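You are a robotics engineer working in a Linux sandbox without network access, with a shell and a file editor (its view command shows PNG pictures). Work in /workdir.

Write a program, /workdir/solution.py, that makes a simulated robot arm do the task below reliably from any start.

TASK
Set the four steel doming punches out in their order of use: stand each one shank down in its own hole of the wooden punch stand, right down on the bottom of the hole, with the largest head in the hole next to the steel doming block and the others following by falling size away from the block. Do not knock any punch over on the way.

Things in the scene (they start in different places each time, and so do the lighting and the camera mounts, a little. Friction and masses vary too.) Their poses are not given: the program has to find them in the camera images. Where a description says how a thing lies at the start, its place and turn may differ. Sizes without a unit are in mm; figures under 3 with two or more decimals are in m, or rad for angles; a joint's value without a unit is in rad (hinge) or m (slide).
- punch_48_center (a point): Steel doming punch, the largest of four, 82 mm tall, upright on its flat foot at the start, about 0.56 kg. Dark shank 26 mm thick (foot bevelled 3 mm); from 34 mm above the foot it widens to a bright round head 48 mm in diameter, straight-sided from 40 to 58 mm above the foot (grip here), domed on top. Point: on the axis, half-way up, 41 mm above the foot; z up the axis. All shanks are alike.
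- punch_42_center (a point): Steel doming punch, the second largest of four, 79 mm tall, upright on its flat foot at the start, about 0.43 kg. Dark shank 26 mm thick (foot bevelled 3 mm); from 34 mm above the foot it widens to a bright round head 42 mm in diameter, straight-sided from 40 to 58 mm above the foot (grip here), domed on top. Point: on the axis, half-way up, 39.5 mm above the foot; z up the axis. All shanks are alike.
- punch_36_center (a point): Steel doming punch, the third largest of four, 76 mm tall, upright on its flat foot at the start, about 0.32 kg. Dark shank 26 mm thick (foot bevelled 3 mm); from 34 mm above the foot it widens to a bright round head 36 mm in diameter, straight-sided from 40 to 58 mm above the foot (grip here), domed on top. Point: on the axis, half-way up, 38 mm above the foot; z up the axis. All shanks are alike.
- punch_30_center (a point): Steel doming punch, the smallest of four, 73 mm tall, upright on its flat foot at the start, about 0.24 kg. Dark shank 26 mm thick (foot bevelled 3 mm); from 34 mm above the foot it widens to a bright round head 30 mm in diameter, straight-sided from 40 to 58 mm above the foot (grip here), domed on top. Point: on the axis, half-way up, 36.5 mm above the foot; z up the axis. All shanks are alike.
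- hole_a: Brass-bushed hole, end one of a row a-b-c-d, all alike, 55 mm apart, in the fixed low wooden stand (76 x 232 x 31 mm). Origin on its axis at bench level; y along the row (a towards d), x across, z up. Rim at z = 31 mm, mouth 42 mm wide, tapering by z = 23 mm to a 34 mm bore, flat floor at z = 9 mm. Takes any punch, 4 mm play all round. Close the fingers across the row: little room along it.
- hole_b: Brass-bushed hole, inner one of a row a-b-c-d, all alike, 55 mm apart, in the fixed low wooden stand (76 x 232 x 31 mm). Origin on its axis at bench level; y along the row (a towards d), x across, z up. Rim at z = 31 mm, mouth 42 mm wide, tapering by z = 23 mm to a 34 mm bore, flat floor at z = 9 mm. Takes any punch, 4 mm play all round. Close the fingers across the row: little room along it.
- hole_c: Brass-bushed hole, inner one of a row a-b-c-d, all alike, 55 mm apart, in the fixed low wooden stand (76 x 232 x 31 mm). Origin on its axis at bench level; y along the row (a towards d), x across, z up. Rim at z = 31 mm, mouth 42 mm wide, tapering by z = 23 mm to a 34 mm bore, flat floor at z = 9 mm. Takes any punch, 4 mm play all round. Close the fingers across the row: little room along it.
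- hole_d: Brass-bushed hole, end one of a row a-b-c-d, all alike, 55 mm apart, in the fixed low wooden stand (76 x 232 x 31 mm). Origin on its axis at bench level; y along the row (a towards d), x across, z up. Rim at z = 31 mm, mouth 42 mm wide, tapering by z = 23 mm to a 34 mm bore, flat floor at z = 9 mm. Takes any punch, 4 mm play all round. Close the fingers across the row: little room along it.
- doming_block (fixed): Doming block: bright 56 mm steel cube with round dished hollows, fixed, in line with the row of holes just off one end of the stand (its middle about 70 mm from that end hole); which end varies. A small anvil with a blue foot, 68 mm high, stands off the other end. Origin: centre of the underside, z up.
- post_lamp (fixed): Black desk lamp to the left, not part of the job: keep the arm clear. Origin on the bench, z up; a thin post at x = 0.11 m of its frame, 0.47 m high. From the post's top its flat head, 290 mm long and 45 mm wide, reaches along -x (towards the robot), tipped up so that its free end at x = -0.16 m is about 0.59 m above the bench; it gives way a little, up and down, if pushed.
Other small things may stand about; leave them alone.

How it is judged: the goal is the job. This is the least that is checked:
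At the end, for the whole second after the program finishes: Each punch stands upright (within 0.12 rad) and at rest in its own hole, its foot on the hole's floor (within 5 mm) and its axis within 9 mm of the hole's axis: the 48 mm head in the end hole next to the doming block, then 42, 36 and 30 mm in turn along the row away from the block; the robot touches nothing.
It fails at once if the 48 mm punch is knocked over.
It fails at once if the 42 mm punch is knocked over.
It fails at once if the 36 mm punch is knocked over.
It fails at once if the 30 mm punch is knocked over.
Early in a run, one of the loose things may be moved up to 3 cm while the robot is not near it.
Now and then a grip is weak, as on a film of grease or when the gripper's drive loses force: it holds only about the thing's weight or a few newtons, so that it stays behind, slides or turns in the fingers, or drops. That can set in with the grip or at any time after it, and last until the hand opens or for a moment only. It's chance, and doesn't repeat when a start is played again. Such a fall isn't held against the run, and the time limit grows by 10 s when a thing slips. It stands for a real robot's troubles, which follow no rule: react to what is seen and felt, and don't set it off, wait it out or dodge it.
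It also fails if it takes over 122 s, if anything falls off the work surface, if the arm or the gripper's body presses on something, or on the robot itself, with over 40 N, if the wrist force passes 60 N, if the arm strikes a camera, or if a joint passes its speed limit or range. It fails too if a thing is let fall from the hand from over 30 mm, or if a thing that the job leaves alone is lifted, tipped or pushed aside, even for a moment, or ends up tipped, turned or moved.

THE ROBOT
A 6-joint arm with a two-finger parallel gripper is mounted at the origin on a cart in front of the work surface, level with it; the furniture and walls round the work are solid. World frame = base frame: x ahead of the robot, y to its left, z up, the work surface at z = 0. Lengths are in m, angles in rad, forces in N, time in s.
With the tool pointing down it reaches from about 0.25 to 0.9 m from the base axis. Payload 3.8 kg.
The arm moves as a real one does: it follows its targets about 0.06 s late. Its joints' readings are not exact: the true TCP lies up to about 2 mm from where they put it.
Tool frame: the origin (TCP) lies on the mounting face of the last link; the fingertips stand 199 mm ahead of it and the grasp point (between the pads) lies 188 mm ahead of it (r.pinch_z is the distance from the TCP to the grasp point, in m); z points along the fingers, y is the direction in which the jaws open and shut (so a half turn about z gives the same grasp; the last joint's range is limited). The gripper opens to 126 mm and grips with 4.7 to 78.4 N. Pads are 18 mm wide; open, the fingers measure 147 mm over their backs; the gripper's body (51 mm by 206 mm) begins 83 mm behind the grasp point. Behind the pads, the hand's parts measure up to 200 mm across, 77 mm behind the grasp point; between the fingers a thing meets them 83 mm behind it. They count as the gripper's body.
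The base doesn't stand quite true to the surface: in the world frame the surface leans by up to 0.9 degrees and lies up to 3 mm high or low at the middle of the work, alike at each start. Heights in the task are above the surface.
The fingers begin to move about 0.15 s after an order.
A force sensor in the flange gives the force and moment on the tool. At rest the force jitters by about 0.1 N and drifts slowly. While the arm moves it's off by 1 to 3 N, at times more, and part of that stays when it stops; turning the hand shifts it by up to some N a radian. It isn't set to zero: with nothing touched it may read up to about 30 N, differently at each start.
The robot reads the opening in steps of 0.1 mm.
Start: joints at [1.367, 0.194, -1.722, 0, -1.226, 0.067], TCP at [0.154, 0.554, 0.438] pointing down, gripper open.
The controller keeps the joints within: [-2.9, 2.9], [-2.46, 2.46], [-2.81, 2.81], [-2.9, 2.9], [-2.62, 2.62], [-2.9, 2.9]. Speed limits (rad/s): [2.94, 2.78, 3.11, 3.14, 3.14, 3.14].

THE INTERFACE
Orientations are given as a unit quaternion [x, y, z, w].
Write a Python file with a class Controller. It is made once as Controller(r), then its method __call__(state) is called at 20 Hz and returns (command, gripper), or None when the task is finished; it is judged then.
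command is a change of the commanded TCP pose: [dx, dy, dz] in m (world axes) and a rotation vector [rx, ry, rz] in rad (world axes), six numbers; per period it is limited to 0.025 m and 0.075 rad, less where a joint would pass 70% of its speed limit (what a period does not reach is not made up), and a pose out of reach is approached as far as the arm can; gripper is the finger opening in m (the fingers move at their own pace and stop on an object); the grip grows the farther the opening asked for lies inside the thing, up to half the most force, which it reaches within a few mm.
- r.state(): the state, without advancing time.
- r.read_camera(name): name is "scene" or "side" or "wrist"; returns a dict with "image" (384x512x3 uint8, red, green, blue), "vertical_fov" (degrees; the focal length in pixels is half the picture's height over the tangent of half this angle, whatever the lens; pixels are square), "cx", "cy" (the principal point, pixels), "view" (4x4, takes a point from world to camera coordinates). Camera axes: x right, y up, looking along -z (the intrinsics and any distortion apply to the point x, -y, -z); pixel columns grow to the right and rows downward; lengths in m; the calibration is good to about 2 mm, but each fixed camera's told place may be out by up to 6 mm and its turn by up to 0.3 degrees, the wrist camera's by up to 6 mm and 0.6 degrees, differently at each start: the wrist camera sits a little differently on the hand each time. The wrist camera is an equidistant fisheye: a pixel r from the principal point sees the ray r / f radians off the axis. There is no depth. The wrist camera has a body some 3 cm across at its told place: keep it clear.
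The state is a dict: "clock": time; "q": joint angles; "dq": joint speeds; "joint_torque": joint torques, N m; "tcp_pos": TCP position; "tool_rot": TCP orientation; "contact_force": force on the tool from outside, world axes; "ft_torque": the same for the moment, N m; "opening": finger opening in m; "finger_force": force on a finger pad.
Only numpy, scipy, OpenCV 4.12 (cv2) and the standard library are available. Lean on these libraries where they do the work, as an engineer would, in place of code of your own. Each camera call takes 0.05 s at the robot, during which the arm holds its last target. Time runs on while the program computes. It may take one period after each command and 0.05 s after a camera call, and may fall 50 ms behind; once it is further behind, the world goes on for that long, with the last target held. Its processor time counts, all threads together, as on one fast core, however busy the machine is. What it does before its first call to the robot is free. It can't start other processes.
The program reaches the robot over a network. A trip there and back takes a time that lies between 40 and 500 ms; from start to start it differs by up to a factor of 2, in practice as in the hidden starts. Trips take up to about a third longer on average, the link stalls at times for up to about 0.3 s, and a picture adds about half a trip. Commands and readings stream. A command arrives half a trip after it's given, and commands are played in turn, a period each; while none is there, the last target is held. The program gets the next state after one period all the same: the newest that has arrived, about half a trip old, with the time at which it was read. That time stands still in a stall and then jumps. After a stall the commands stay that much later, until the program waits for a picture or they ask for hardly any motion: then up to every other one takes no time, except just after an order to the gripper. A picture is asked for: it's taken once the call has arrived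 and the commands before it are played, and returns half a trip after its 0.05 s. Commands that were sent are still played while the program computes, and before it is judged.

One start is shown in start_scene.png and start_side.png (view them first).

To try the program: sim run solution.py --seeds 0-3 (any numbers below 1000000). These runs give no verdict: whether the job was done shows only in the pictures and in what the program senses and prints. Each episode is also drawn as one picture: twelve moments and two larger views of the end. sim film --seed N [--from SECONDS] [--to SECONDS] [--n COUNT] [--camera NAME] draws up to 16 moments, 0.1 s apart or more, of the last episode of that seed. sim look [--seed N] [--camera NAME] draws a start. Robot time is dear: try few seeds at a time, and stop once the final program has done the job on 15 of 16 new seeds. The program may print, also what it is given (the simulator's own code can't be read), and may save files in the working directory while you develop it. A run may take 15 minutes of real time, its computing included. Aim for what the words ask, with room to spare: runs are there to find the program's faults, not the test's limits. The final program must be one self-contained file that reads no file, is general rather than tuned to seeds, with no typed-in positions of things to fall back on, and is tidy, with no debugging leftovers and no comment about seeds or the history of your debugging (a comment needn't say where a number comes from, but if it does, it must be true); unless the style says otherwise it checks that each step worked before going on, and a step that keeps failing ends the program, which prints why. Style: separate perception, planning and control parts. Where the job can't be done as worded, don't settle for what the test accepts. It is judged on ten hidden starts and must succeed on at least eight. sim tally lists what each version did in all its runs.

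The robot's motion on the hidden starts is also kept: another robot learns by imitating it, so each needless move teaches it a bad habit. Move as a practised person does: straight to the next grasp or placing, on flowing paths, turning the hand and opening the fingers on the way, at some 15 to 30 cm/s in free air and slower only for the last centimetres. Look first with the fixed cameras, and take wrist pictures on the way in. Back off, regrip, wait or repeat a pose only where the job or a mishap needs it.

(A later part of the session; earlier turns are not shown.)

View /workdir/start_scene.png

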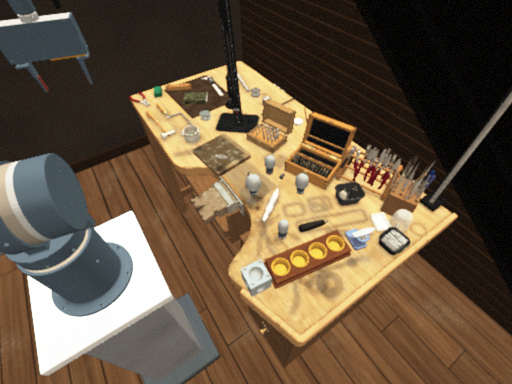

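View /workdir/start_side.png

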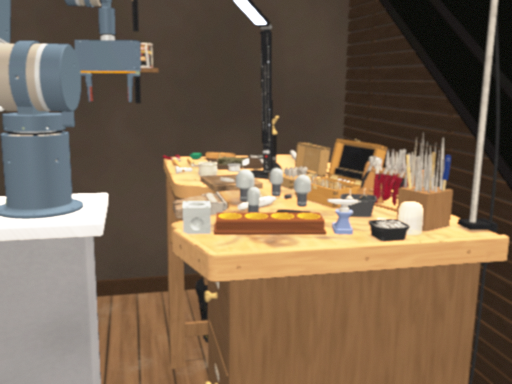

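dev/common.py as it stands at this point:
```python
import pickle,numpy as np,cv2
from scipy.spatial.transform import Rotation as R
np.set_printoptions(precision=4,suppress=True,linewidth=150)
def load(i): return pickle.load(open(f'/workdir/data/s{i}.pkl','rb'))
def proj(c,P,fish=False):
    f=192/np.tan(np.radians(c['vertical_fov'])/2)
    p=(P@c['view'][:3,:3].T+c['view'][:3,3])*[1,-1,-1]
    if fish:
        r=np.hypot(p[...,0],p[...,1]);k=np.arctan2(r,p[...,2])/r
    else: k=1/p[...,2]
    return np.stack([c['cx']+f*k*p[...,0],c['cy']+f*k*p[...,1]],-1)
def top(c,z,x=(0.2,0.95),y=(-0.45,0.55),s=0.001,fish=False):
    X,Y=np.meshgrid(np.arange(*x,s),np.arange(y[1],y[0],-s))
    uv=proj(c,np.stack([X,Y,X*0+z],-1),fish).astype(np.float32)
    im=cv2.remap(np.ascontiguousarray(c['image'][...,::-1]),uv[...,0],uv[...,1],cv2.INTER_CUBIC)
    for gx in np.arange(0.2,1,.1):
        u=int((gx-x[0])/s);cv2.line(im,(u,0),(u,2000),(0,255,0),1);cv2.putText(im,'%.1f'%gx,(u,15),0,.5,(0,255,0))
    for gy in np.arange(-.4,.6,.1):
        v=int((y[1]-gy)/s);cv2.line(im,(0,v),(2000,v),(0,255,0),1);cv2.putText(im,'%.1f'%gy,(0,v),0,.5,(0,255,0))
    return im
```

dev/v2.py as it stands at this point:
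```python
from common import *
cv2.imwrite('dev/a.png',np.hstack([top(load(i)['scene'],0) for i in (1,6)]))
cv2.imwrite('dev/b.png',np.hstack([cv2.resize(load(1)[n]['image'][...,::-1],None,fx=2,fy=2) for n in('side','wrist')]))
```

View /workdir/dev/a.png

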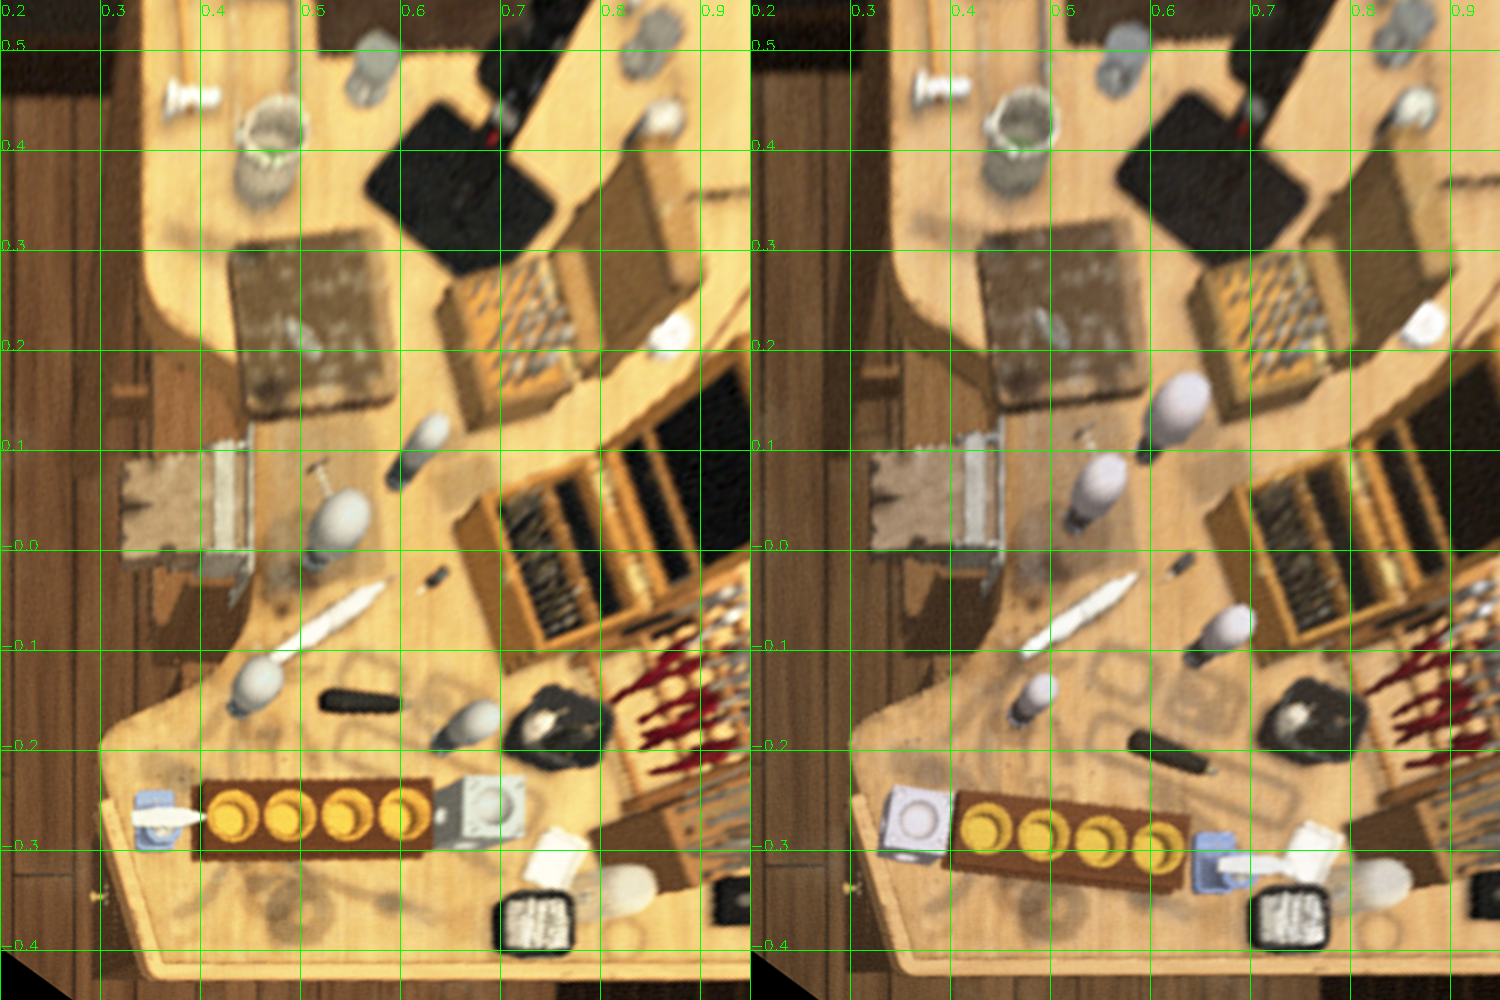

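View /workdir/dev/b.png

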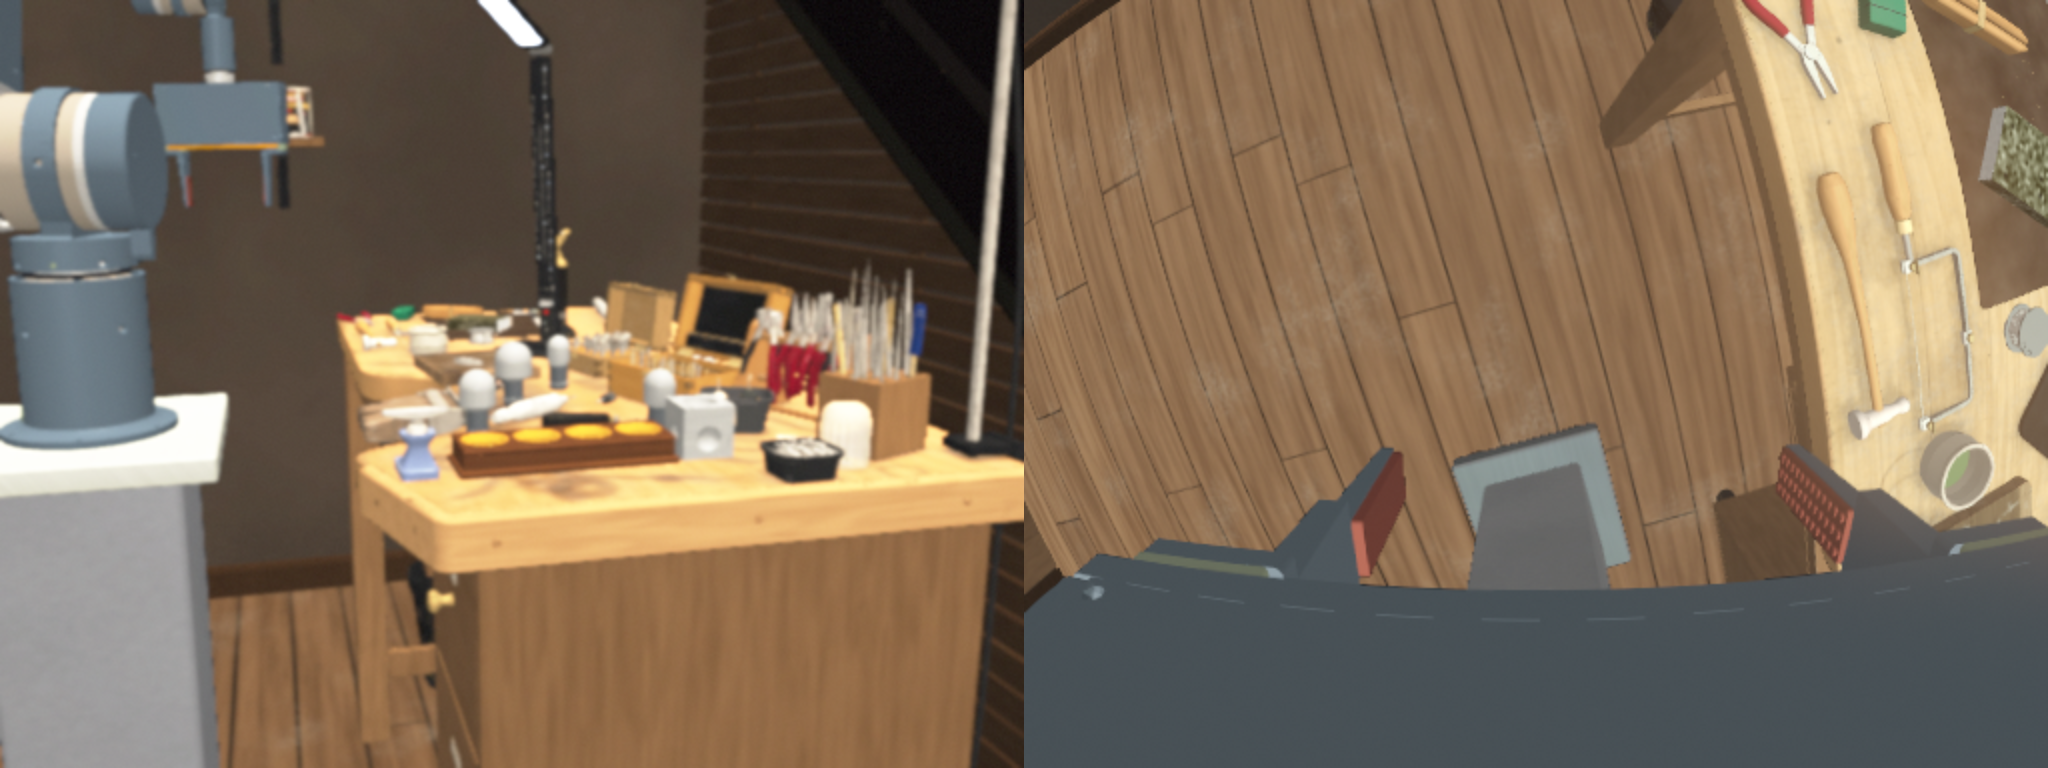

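```bash
cd /workdir; cat > dev/v2.py <<'E'
from common import *
D=[load(i) for i in range(12)]
ims=[top(d['scene'],0.01,x=(0.5,0.85),y=(0.2,0.55))[:350,:350] for d in D]
a=np.vstack([np.hstack(ims[i:i+6]) for i in(0,6)])
b=np.hstack([d['side']['image'][0:200,170:345,::-1] for d in D])
c=np.hstack([d['scene']['image'][0:150,140:315,::-1] for d in D])
cv2.imwrite('dev/a.png',np.vstack([a,b,c]))
ims=[cv2.resize(np.hstack([d['wrist']['image'][205:305,140:220,::-1],d['wrist']['image'][205:305,360:440,::-1]]),None,fx=3,fy=3,interpolation=cv2.INTER_NEAREST) for d in D]
cv2.imwrite('dev/b.png',np.vstack([np.hstack(ims[i:i+4]) for i in(0,4,8)]))
E
python3 dev/v2.py
```

View /workdir/dev/a.png

View /workdir/dev/b.png

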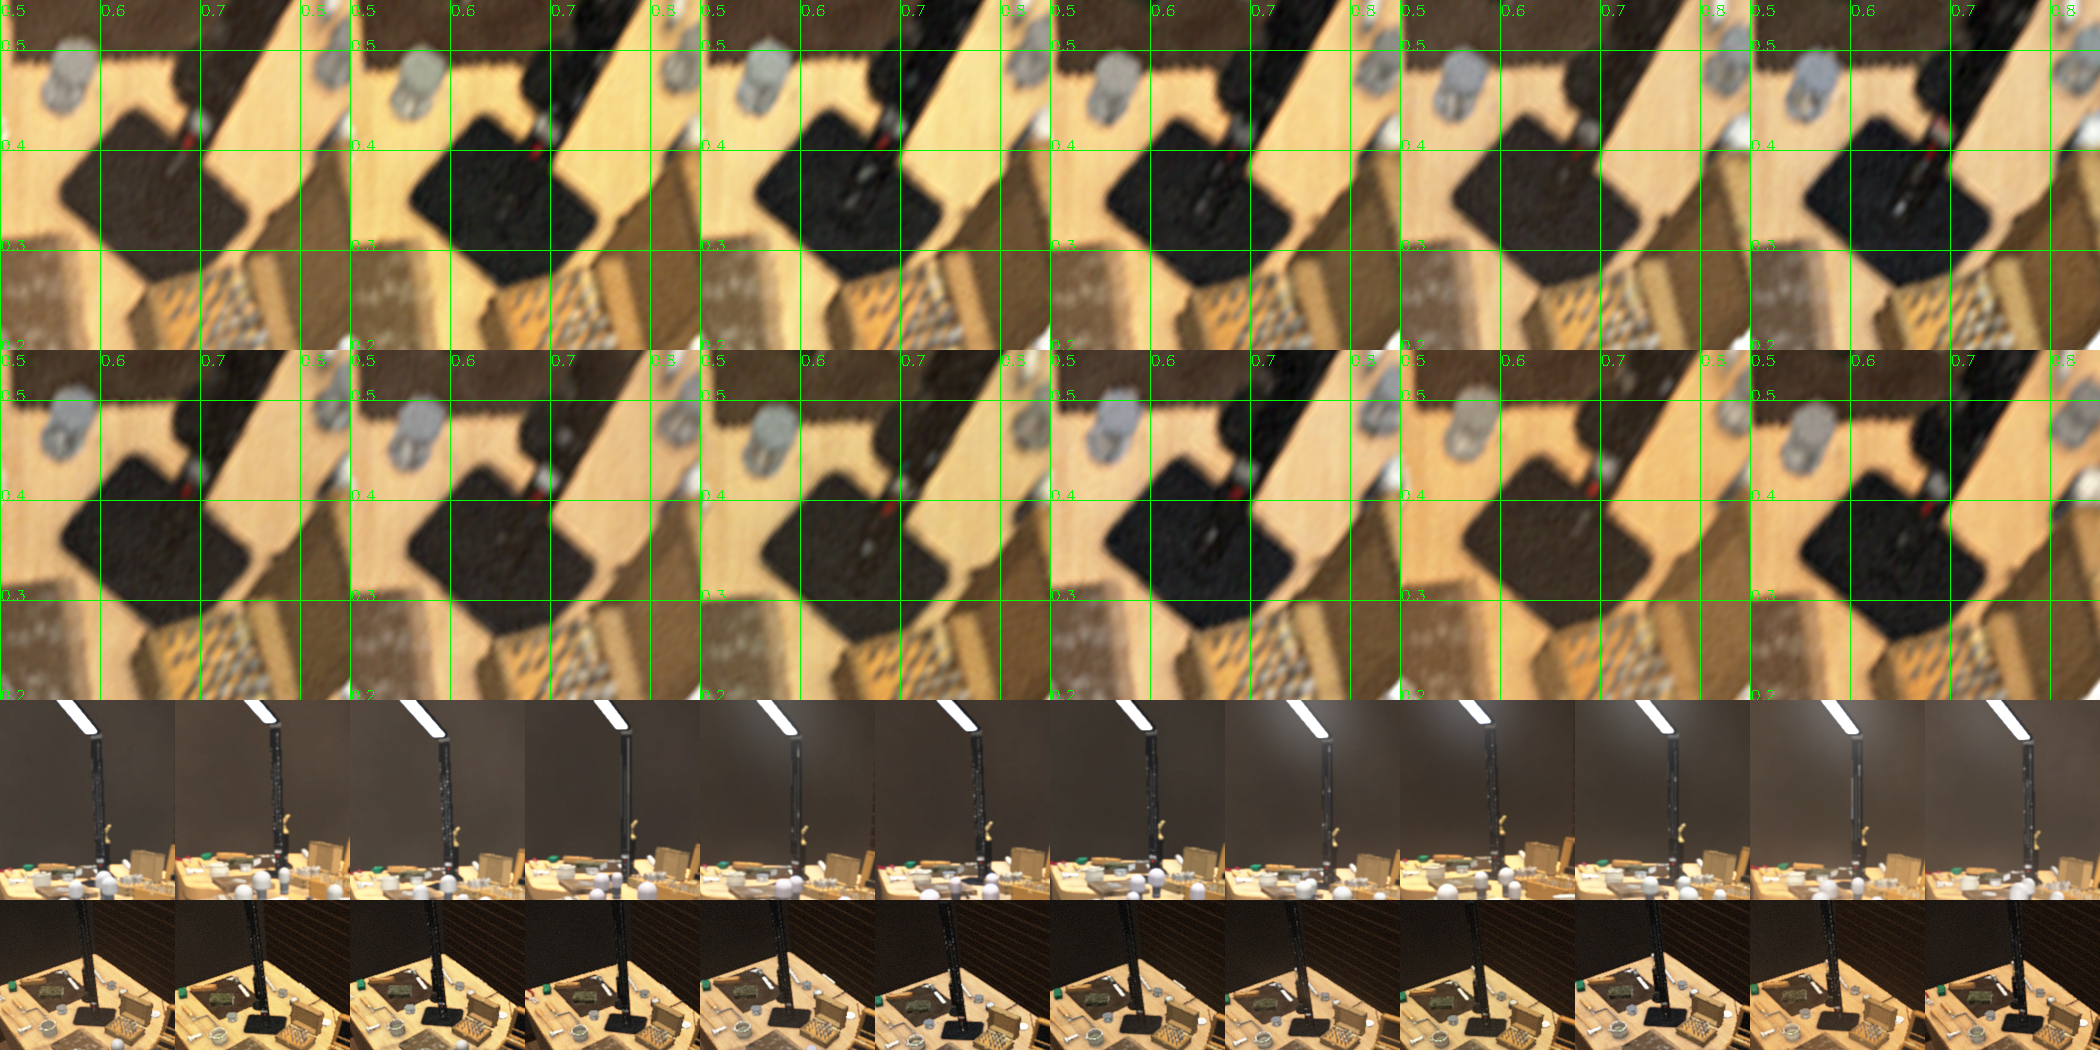

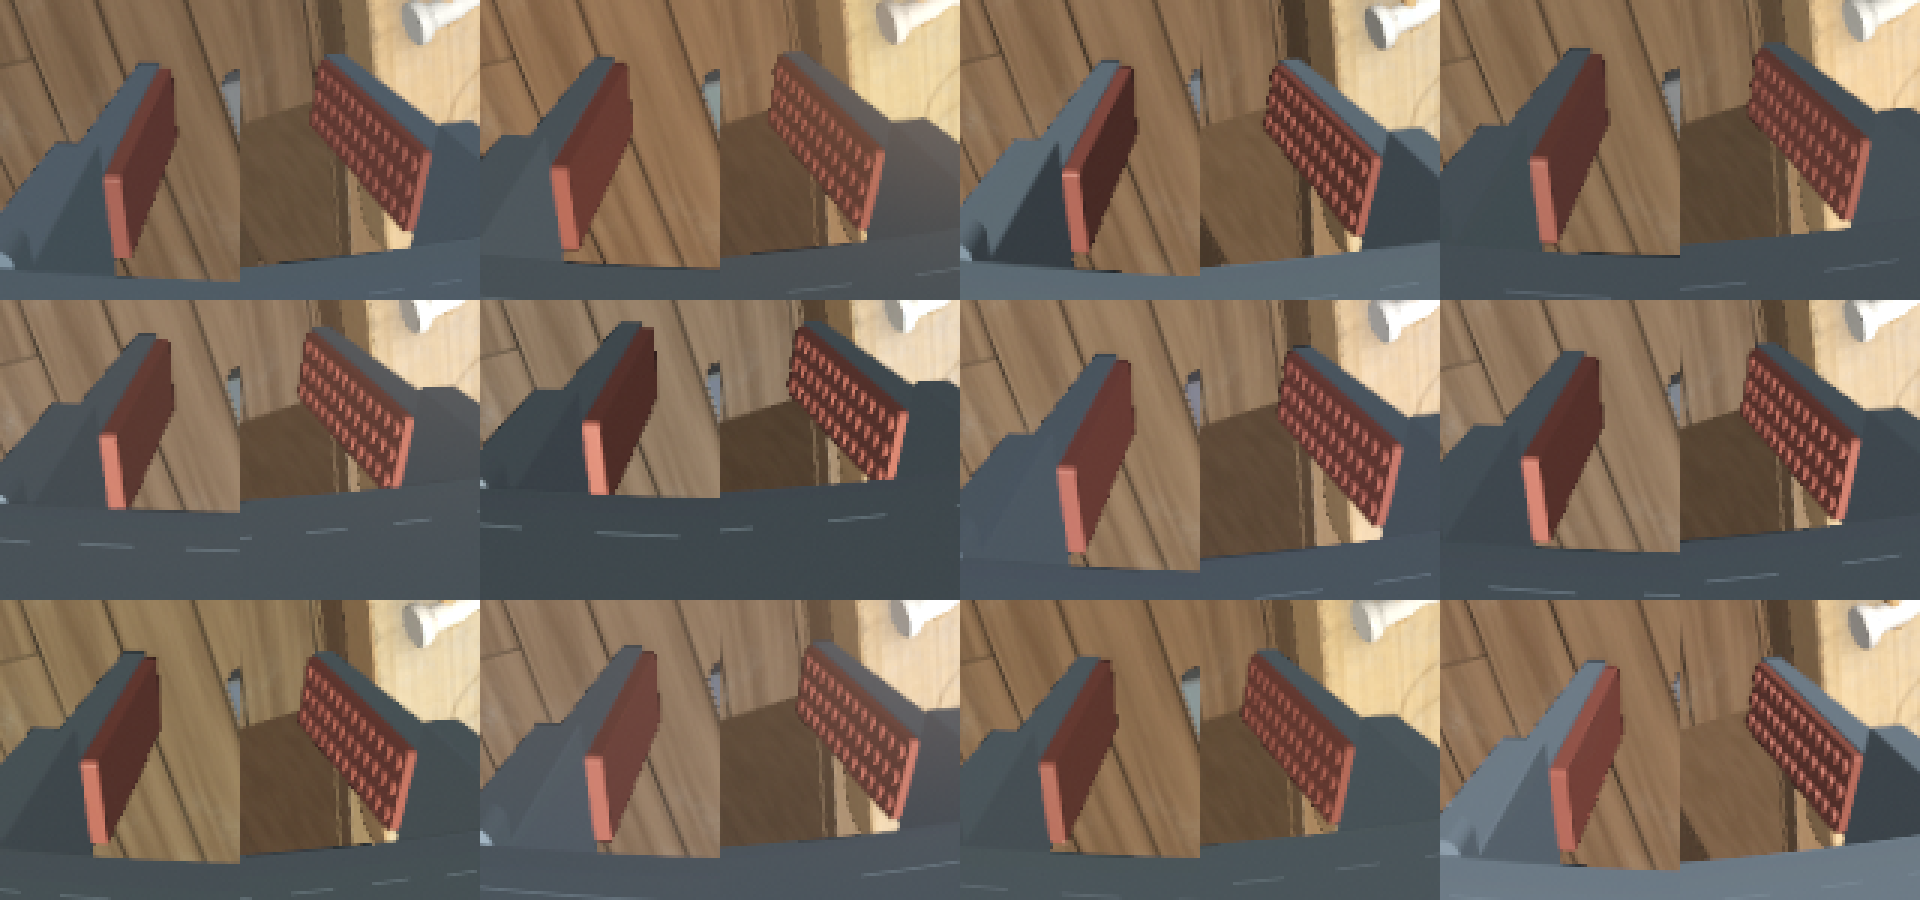

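```bash
cd /workdir; cat > dev/explore.py <<'E'
import pickle, numpy as np
from scipy.spatial.transform import Rotation as R
DOWN=R.from_euler('x',np.pi)
class Controller:
    def __init__(s,r):
        s.r=r; s.st=r.state(); s.p=np.array(s.st['tcp_pos']); s.R=R.from_quat(s.st['tool_rot']); s.g=.126
        s.log=[]; s.pics=[]; s.gen=s.run()
    def go(s,p,yaw=0,tilt=(0,0,0),v=.2):
        p=np.array(p); Rt=R.from_rotvec(tilt)*R.from_euler('z',yaw)*DOWN; w=(Rt*s.R.inv()).as_rotvec(); d=p-s.p
        n=int(max(np.linalg.norm(d)/v,np.linalg.norm(w)/.7,.5)*20); u=np.linspace(0,1,n+1); u=np.diff(u*u*(3-2*u))
        for k in u:
            s.p=s.p+d*k; yield np.r_[d*k,w*k]
        s.R=Rt
    def wait(s,n):
        for _ in range(n): yield np.zeros(6)
    def pic(s,n='wrist'):
        c=s.r.read_camera(n); c['state']=s.r.state(); c['name']=n; s.pics.append(c)
    def run(s):
        yield from s.go([.33,.22,.36],.5)
        yield from s.go([.42,0,.33]); s.pic()
        s.g=.07
        yield from s.go([.52,-.005,.305]); s.pic(); yield from s.wait(10); s.pic(); s.pic('side')
        yield from s.go([.598,.075,.305]); s.pic(); s.pic('side'); s.pic('scene')
        yield from s.go([.645,-.195,.305]); s.pic()
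        s.g=.03
        yield from s.go([.6,-.27,.305]); s.pic()
        s.g=.07
        yield from s.go([.44,-.155,.305]); s.pic()
        yield from s.go([.48,-.2,.33],.8,(.5,0,0)); s.pic()
        yield from s.go([.45,-.2,.33],-.3,(-.3,-.5,0)); s.pic(); s.pic('side')
        pickle.dump((s.log,s.pics),open('/workdir/data/explore.pkl','wb'))
    def __call__(s,st):
        s.log.append(dict(st,cmd=s.p.copy(),g=s.g)); c=next(s.gen,None)
        return None if c is None else (c,s.g)
E
sim run dev/explore.py --seeds 1
cat > dev/v3.py <<'E'
from common import *
from scipy.optimize import least_squares
log,pics=pickle.load(open('data/explore.pkl','rb'))
ims=[p['image'][...,::-1] for p in pics]; print(len(ims))
cv2.imwrite('dev/a.png',np.vstack([np.hstack(ims[i:i+4]) for i in(0,4,8)]))
Q=np.array([l['q'] for l in log]);P=np.array([l['tcp_pos'] for l in log]);Ro=R.from_quat([l['tool_rot'] for l in log])
import itertools
def fk(x,s4,s6,off):
    r=R.identity(len(Q));p=0
    for i,(ax,sg) in enumerate(zip('zyyzyz',[1,1,-1,s4,-1,s6])):
        r=r*R.from_euler(ax,sg*Q[:,i]); p=p+r.apply(x[3*i:3*i+3])
    return p,r*R.from_euler('z',off)
b=min(itertools.product([1,-1],[1,-1],[0,np.pi]),key=lambda a:(fk(np.zeros(18),*a)[1]*Ro.inv()).magnitude().mean())
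print(b,(fk(np.zeros(18),*b)[1]*Ro.inv()).magnitude().max())
o=least_squares(lambda x:np.r_[(fk(x,*b)[0]-P).ravel(),1e-4*x],np.zeros(18));print(o.x.reshape(6,3),np.abs(o.fun).max())
for l in log[::2]: print('%.3f'%l['clock'],l['cmd'],l['tcp_pos']-l['cmd'],l['g'],l['opening'],l['contact_force'].round(1)) if 3<l['clock']<9 else 0
for p in pics:
    if p['name']=='wrist':
        s=p['state'];T=np.eye(4);T[:3,:3]=R.from_quat(s['tool_rot']).as_matrix();T[:3,3]=s['tcp_pos'];print((np.linalg.inv(T)@np.linalg.inv(p['view']))[:3,3])
E
python3 dev/v3.py
```

View /workdir/dev/a.png

```text
seed 1: ran (13.35 s)
  peaks (forces smoothed over 0.04 s; joint_speed as a share of its limit): {'wrist_N': 2.25, 'joint_speed': 0.61}
seed 1 drawn, picture: /workdir/pics/film_13_1.png
1 run
13
(1, 1, 3.141592653589793) 4.911091191684609e-16
[[ 0.      0.0051  0.3096]
 [ 0.      0.0051  0.4598]
 [-0.      0.0051  0.2578]
 [ 0.     -0.027   0.2578]
 [ 0.     -0.027   0.0743]
 [-0.      0.      0.0743]] 4.59829999385066e-05
3.200 [ 0.4228 -0.0001  0.3293] [-0.0045 -0.0007  0.0016] 0.07 0.126046 [-7.6 -3.3 -1.9]
3.300 [ 0.4416 -0.0011  0.3246] [-0.0203  0.0005  0.0062] 0.07 0.126046 [-10.6  -4.4  -1.5]
3.400 [ 0.47   -0.0025  0.3175] [-0.0318  0.0028  0.0101] 0.07 0.11984 [-9.7 -4.3 -0.8]
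3.500 [ 0.4984 -0.0039  0.3104] [-0.0308  0.0037  0.0103] 0.07 0.099831 [-8.5 -3.5 -2.3]
3.600 [ 0.5172 -0.0049  0.3057] [-0.0195  0.0033  0.0067] 0.07 0.078003 [-7.  -4.4 -3.1]
3.817 [ 0.52  -0.005  0.305] [ 0.0024  0.0017 -0.0004] 0.07 0.070085 [-6.6 -3.4 -2.2]
3.917 [ 0.52  -0.005  0.305] [0.0016 0.0015 0.0003] 0.07 0.069978 [-8.3 -3.2 -2. ]
4.017 [ 0.52  -0.005  0.305] [0.0008 0.0011 0.001 ] 0.07 0.069978 [-8.3 -3.6 -1.9]
4.117 [ 0.52  -0.005  0.305] [0.0005 0.0008 0.0013] 0.07 0.069978 [-8.  -3.4 -2. ]
4.217 [ 0.52  -0.005  0.305] [0.0004 0.0006 0.0013] 0.07 0.069978 [-8.1 -3.8 -2.2]
4.542 [ 0.5218 -0.0031  0.305 ] [-0.0016 -0.0015  0.0011] 0.07 0.069978 [-8.4 -3.5 -2.5]
4.642 [0.5342 0.0096 0.305 ] [-0.0138 -0.014   0.0012] 0.07 0.069978 [-9.5 -5.1 -2.3]
4.742 [0.5537 0.0296 0.305 ] [-0.0238 -0.0249  0.0024] 0.07 0.069978 [-8.9 -5.5 -1.8]
4.842 [0.5746 0.051  0.305 ] [-0.0239 -0.0267  0.0037] 0.07 0.069978 [-7.8 -4.5 -1.6]
4.942 [0.5912 0.068  0.305 ] [-0.018  -0.0215  0.0037] 0.07 0.069978 [-7.  -4.  -1.4]
5.042 [0.598 0.075 0.305] [-0.0069 -0.0102  0.0031] 0.07 0.069978 [-7.5 -2.6 -1.6]
5.483 [0.5987 0.0708 0.305 ] [-0.      0.0032  0.0021] 0.07 0.069978 [-7.9 -3.6 -1.6]
5.583 [0.6008 0.059  0.305 ] [-0.0021  0.0143  0.0021] 0.07 0.069978 [-8.1 -2.8 -1.4]
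5.683 [0.6039 0.0409 0.305 ] [-0.0043  0.023   0.0021] 0.07 0.069978 [-7.9 -2.2 -2. ]
5.783 [0.6079 0.0179 0.305 ] [-0.0065  0.0267  0.0009] 0.07 0.069978 [-7.9 -3.2 -2.4]
5.883 [ 0.6126 -0.0087  0.305 ] [-0.0077  0.0293 -0.    ] 0.07 0.069978 [-8.4 -2.9 -2.2]
5.983 [ 0.6176 -0.0376  0.305 ] [-0.0079  0.0314  0.0001] 0.07 0.069978 [-9.4 -4.2 -2.1]
6.083 [ 0.6228 -0.0675  0.305 ] [-0.0079  0.0323  0.0003] 0.07 0.069978 [-7.1 -3.9 -1.2]
6.183 [ 0.628  -0.0971  0.305 ] [-0.0077  0.0318  0.0003] 0.07 0.069978 [-7.9 -3.5 -1.8]
6.283 [ 0.6328 -0.125   0.305 ] [-0.0073  0.03    0.0003] 0.07 0.069978 [-8.  -3.6 -2.2]
6.383 [ 0.6372 -0.15    0.305 ] [-0.0067  0.0267  0.0003] 0.07 0.069978 [-8.3 -3.7 -1.7]
6.483 [ 0.6408 -0.1707  0.305 ] [-0.0058  0.0222  0.0002] 0.07 0.069978 [-7.4 -4.4 -2.4]
6.583 [ 0.6434 -0.1857  0.305 ] [-0.0047  0.0162  0.0002] 0.07 0.069978 [-8.4 -4.3 -1.4]
6.683 [ 0.6448 -0.1939  0.305 ] [-0.0027  0.0086  0.0004] 0.07 0.069978 [-8.5 -4.9 -2. ]
6.900 [ 0.6437 -0.1971  0.305 ] [0.001  0.0015 0.0007] 0.03 0.069978 [-7.8 -3.5 -1.9]
6.992 [ 0.6353 -0.2112  0.305 ] [0.0093 0.015  0.0007] 0.03 0.069978 [-7.  -1.9 -1.8]
7.100 [ 0.6225 -0.2325  0.305 ] [ 0.016   0.0244 -0.0005] 0.03 0.063772 [-6.8 -2.2 -1.3]
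7.200 [ 0.6097 -0.2538  0.305 ] [ 0.0145  0.0241 -0.0018] 0.03 0.043762999999999996 [-8.6 -3.5 -2.3]
7.300 [ 0.6013 -0.2679  0.305 ] [ 0.009   0.0154 -0.0017] 0.03 0.031779 [-8.3 -5.2 -2.6]
7.517 [ 0.5987 -0.2691  0.305 ] [ 0.0004 -0.0032 -0.0001] 0.07 0.030067 [-8.2 -3.3 -1.5]
7.617 [ 0.5893 -0.2623  0.305 ] [ 0.0089 -0.0096  0.0005] 0.07 0.02996 [-7.4 -4.5 -2.2]
7.717 [ 0.5726 -0.2503  0.305 ] [ 0.0173 -0.0155  0.0002] 0.07 0.036166 [-6.3 -5.  -1.1]
7.817 [ 0.5508 -0.2347  0.305 ] [ 0.0219 -0.0187 -0.0003] 0.07 0.056175 [-7.8 -4.5 -0.7]
7.917 [ 0.5263 -0.217   0.305 ] [ 0.0242 -0.0202 -0.0002] 0.07 0.068266 [-8.1 -5.1 -1.3]
8.017 [ 0.5012 -0.199   0.305 ] [ 0.0243 -0.0203  0.0001] 0.07 0.06976399999999999 [-7.7 -3.6 -1. ]
8.117 [ 0.4778 -0.1822  0.305 ] [ 0.0223 -0.0187  0.0004] 0.07 0.069978 [-7.8 -3.7 -1.5]
8.217 [ 0.4583 -0.1681  0.305 ] [ 0.018  -0.0156  0.0007] 0.07 0.069978 [-7.9 -3.1 -3.2]
8.308 [ 0.4449 -0.1586  0.305 ] [ 0.0129 -0.0118  0.0009] 0.07 0.069978 [-8.7 -3.2 -1.7]
8.417 [ 0.44  -0.155  0.305] [ 0.0027 -0.0043  0.0013] 0.07 0.069978 [-8.5 -3.4 -1.4]
8.633 [ 0.4407 -0.1558  0.3054] [-0.0025  0.0009  0.0014] 0.07 0.069978 [-8.1 -4.1 -1.5]
8.733 [ 0.4425 -0.1579  0.3066] [-0.0032  0.0037  0.0005] 0.07 0.069978 [-7.7 -4.1 -2.5]
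8.833 [ 0.4454 -0.1611  0.3084] [-0.0029  0.0066 -0.0002] 0.07 0.069978 [-8.2 -4.6 -2. ]
8.933 [ 0.449  -0.1652  0.3106] [-0.003   0.0078 -0.0006] 0.07 0.069978 [-8.2 -4.8 -3.5]
[ 0.0743 -0.0248  0.0186]
[ 0.0708 -0.0231  0.0166]
[ 0.076  -0.0226  0.0187]
[ 0.0727 -0.0185  0.0179]
[ 0.0755 -0.0244  0.0188]
[ 0.0784 -0.0273  0.0196]
[ 0.0775 -0.0208  0.0192]
[ 0.0762 -0.0223  0.0194]
[ 0.0759 -0.0229  0.0189]
```

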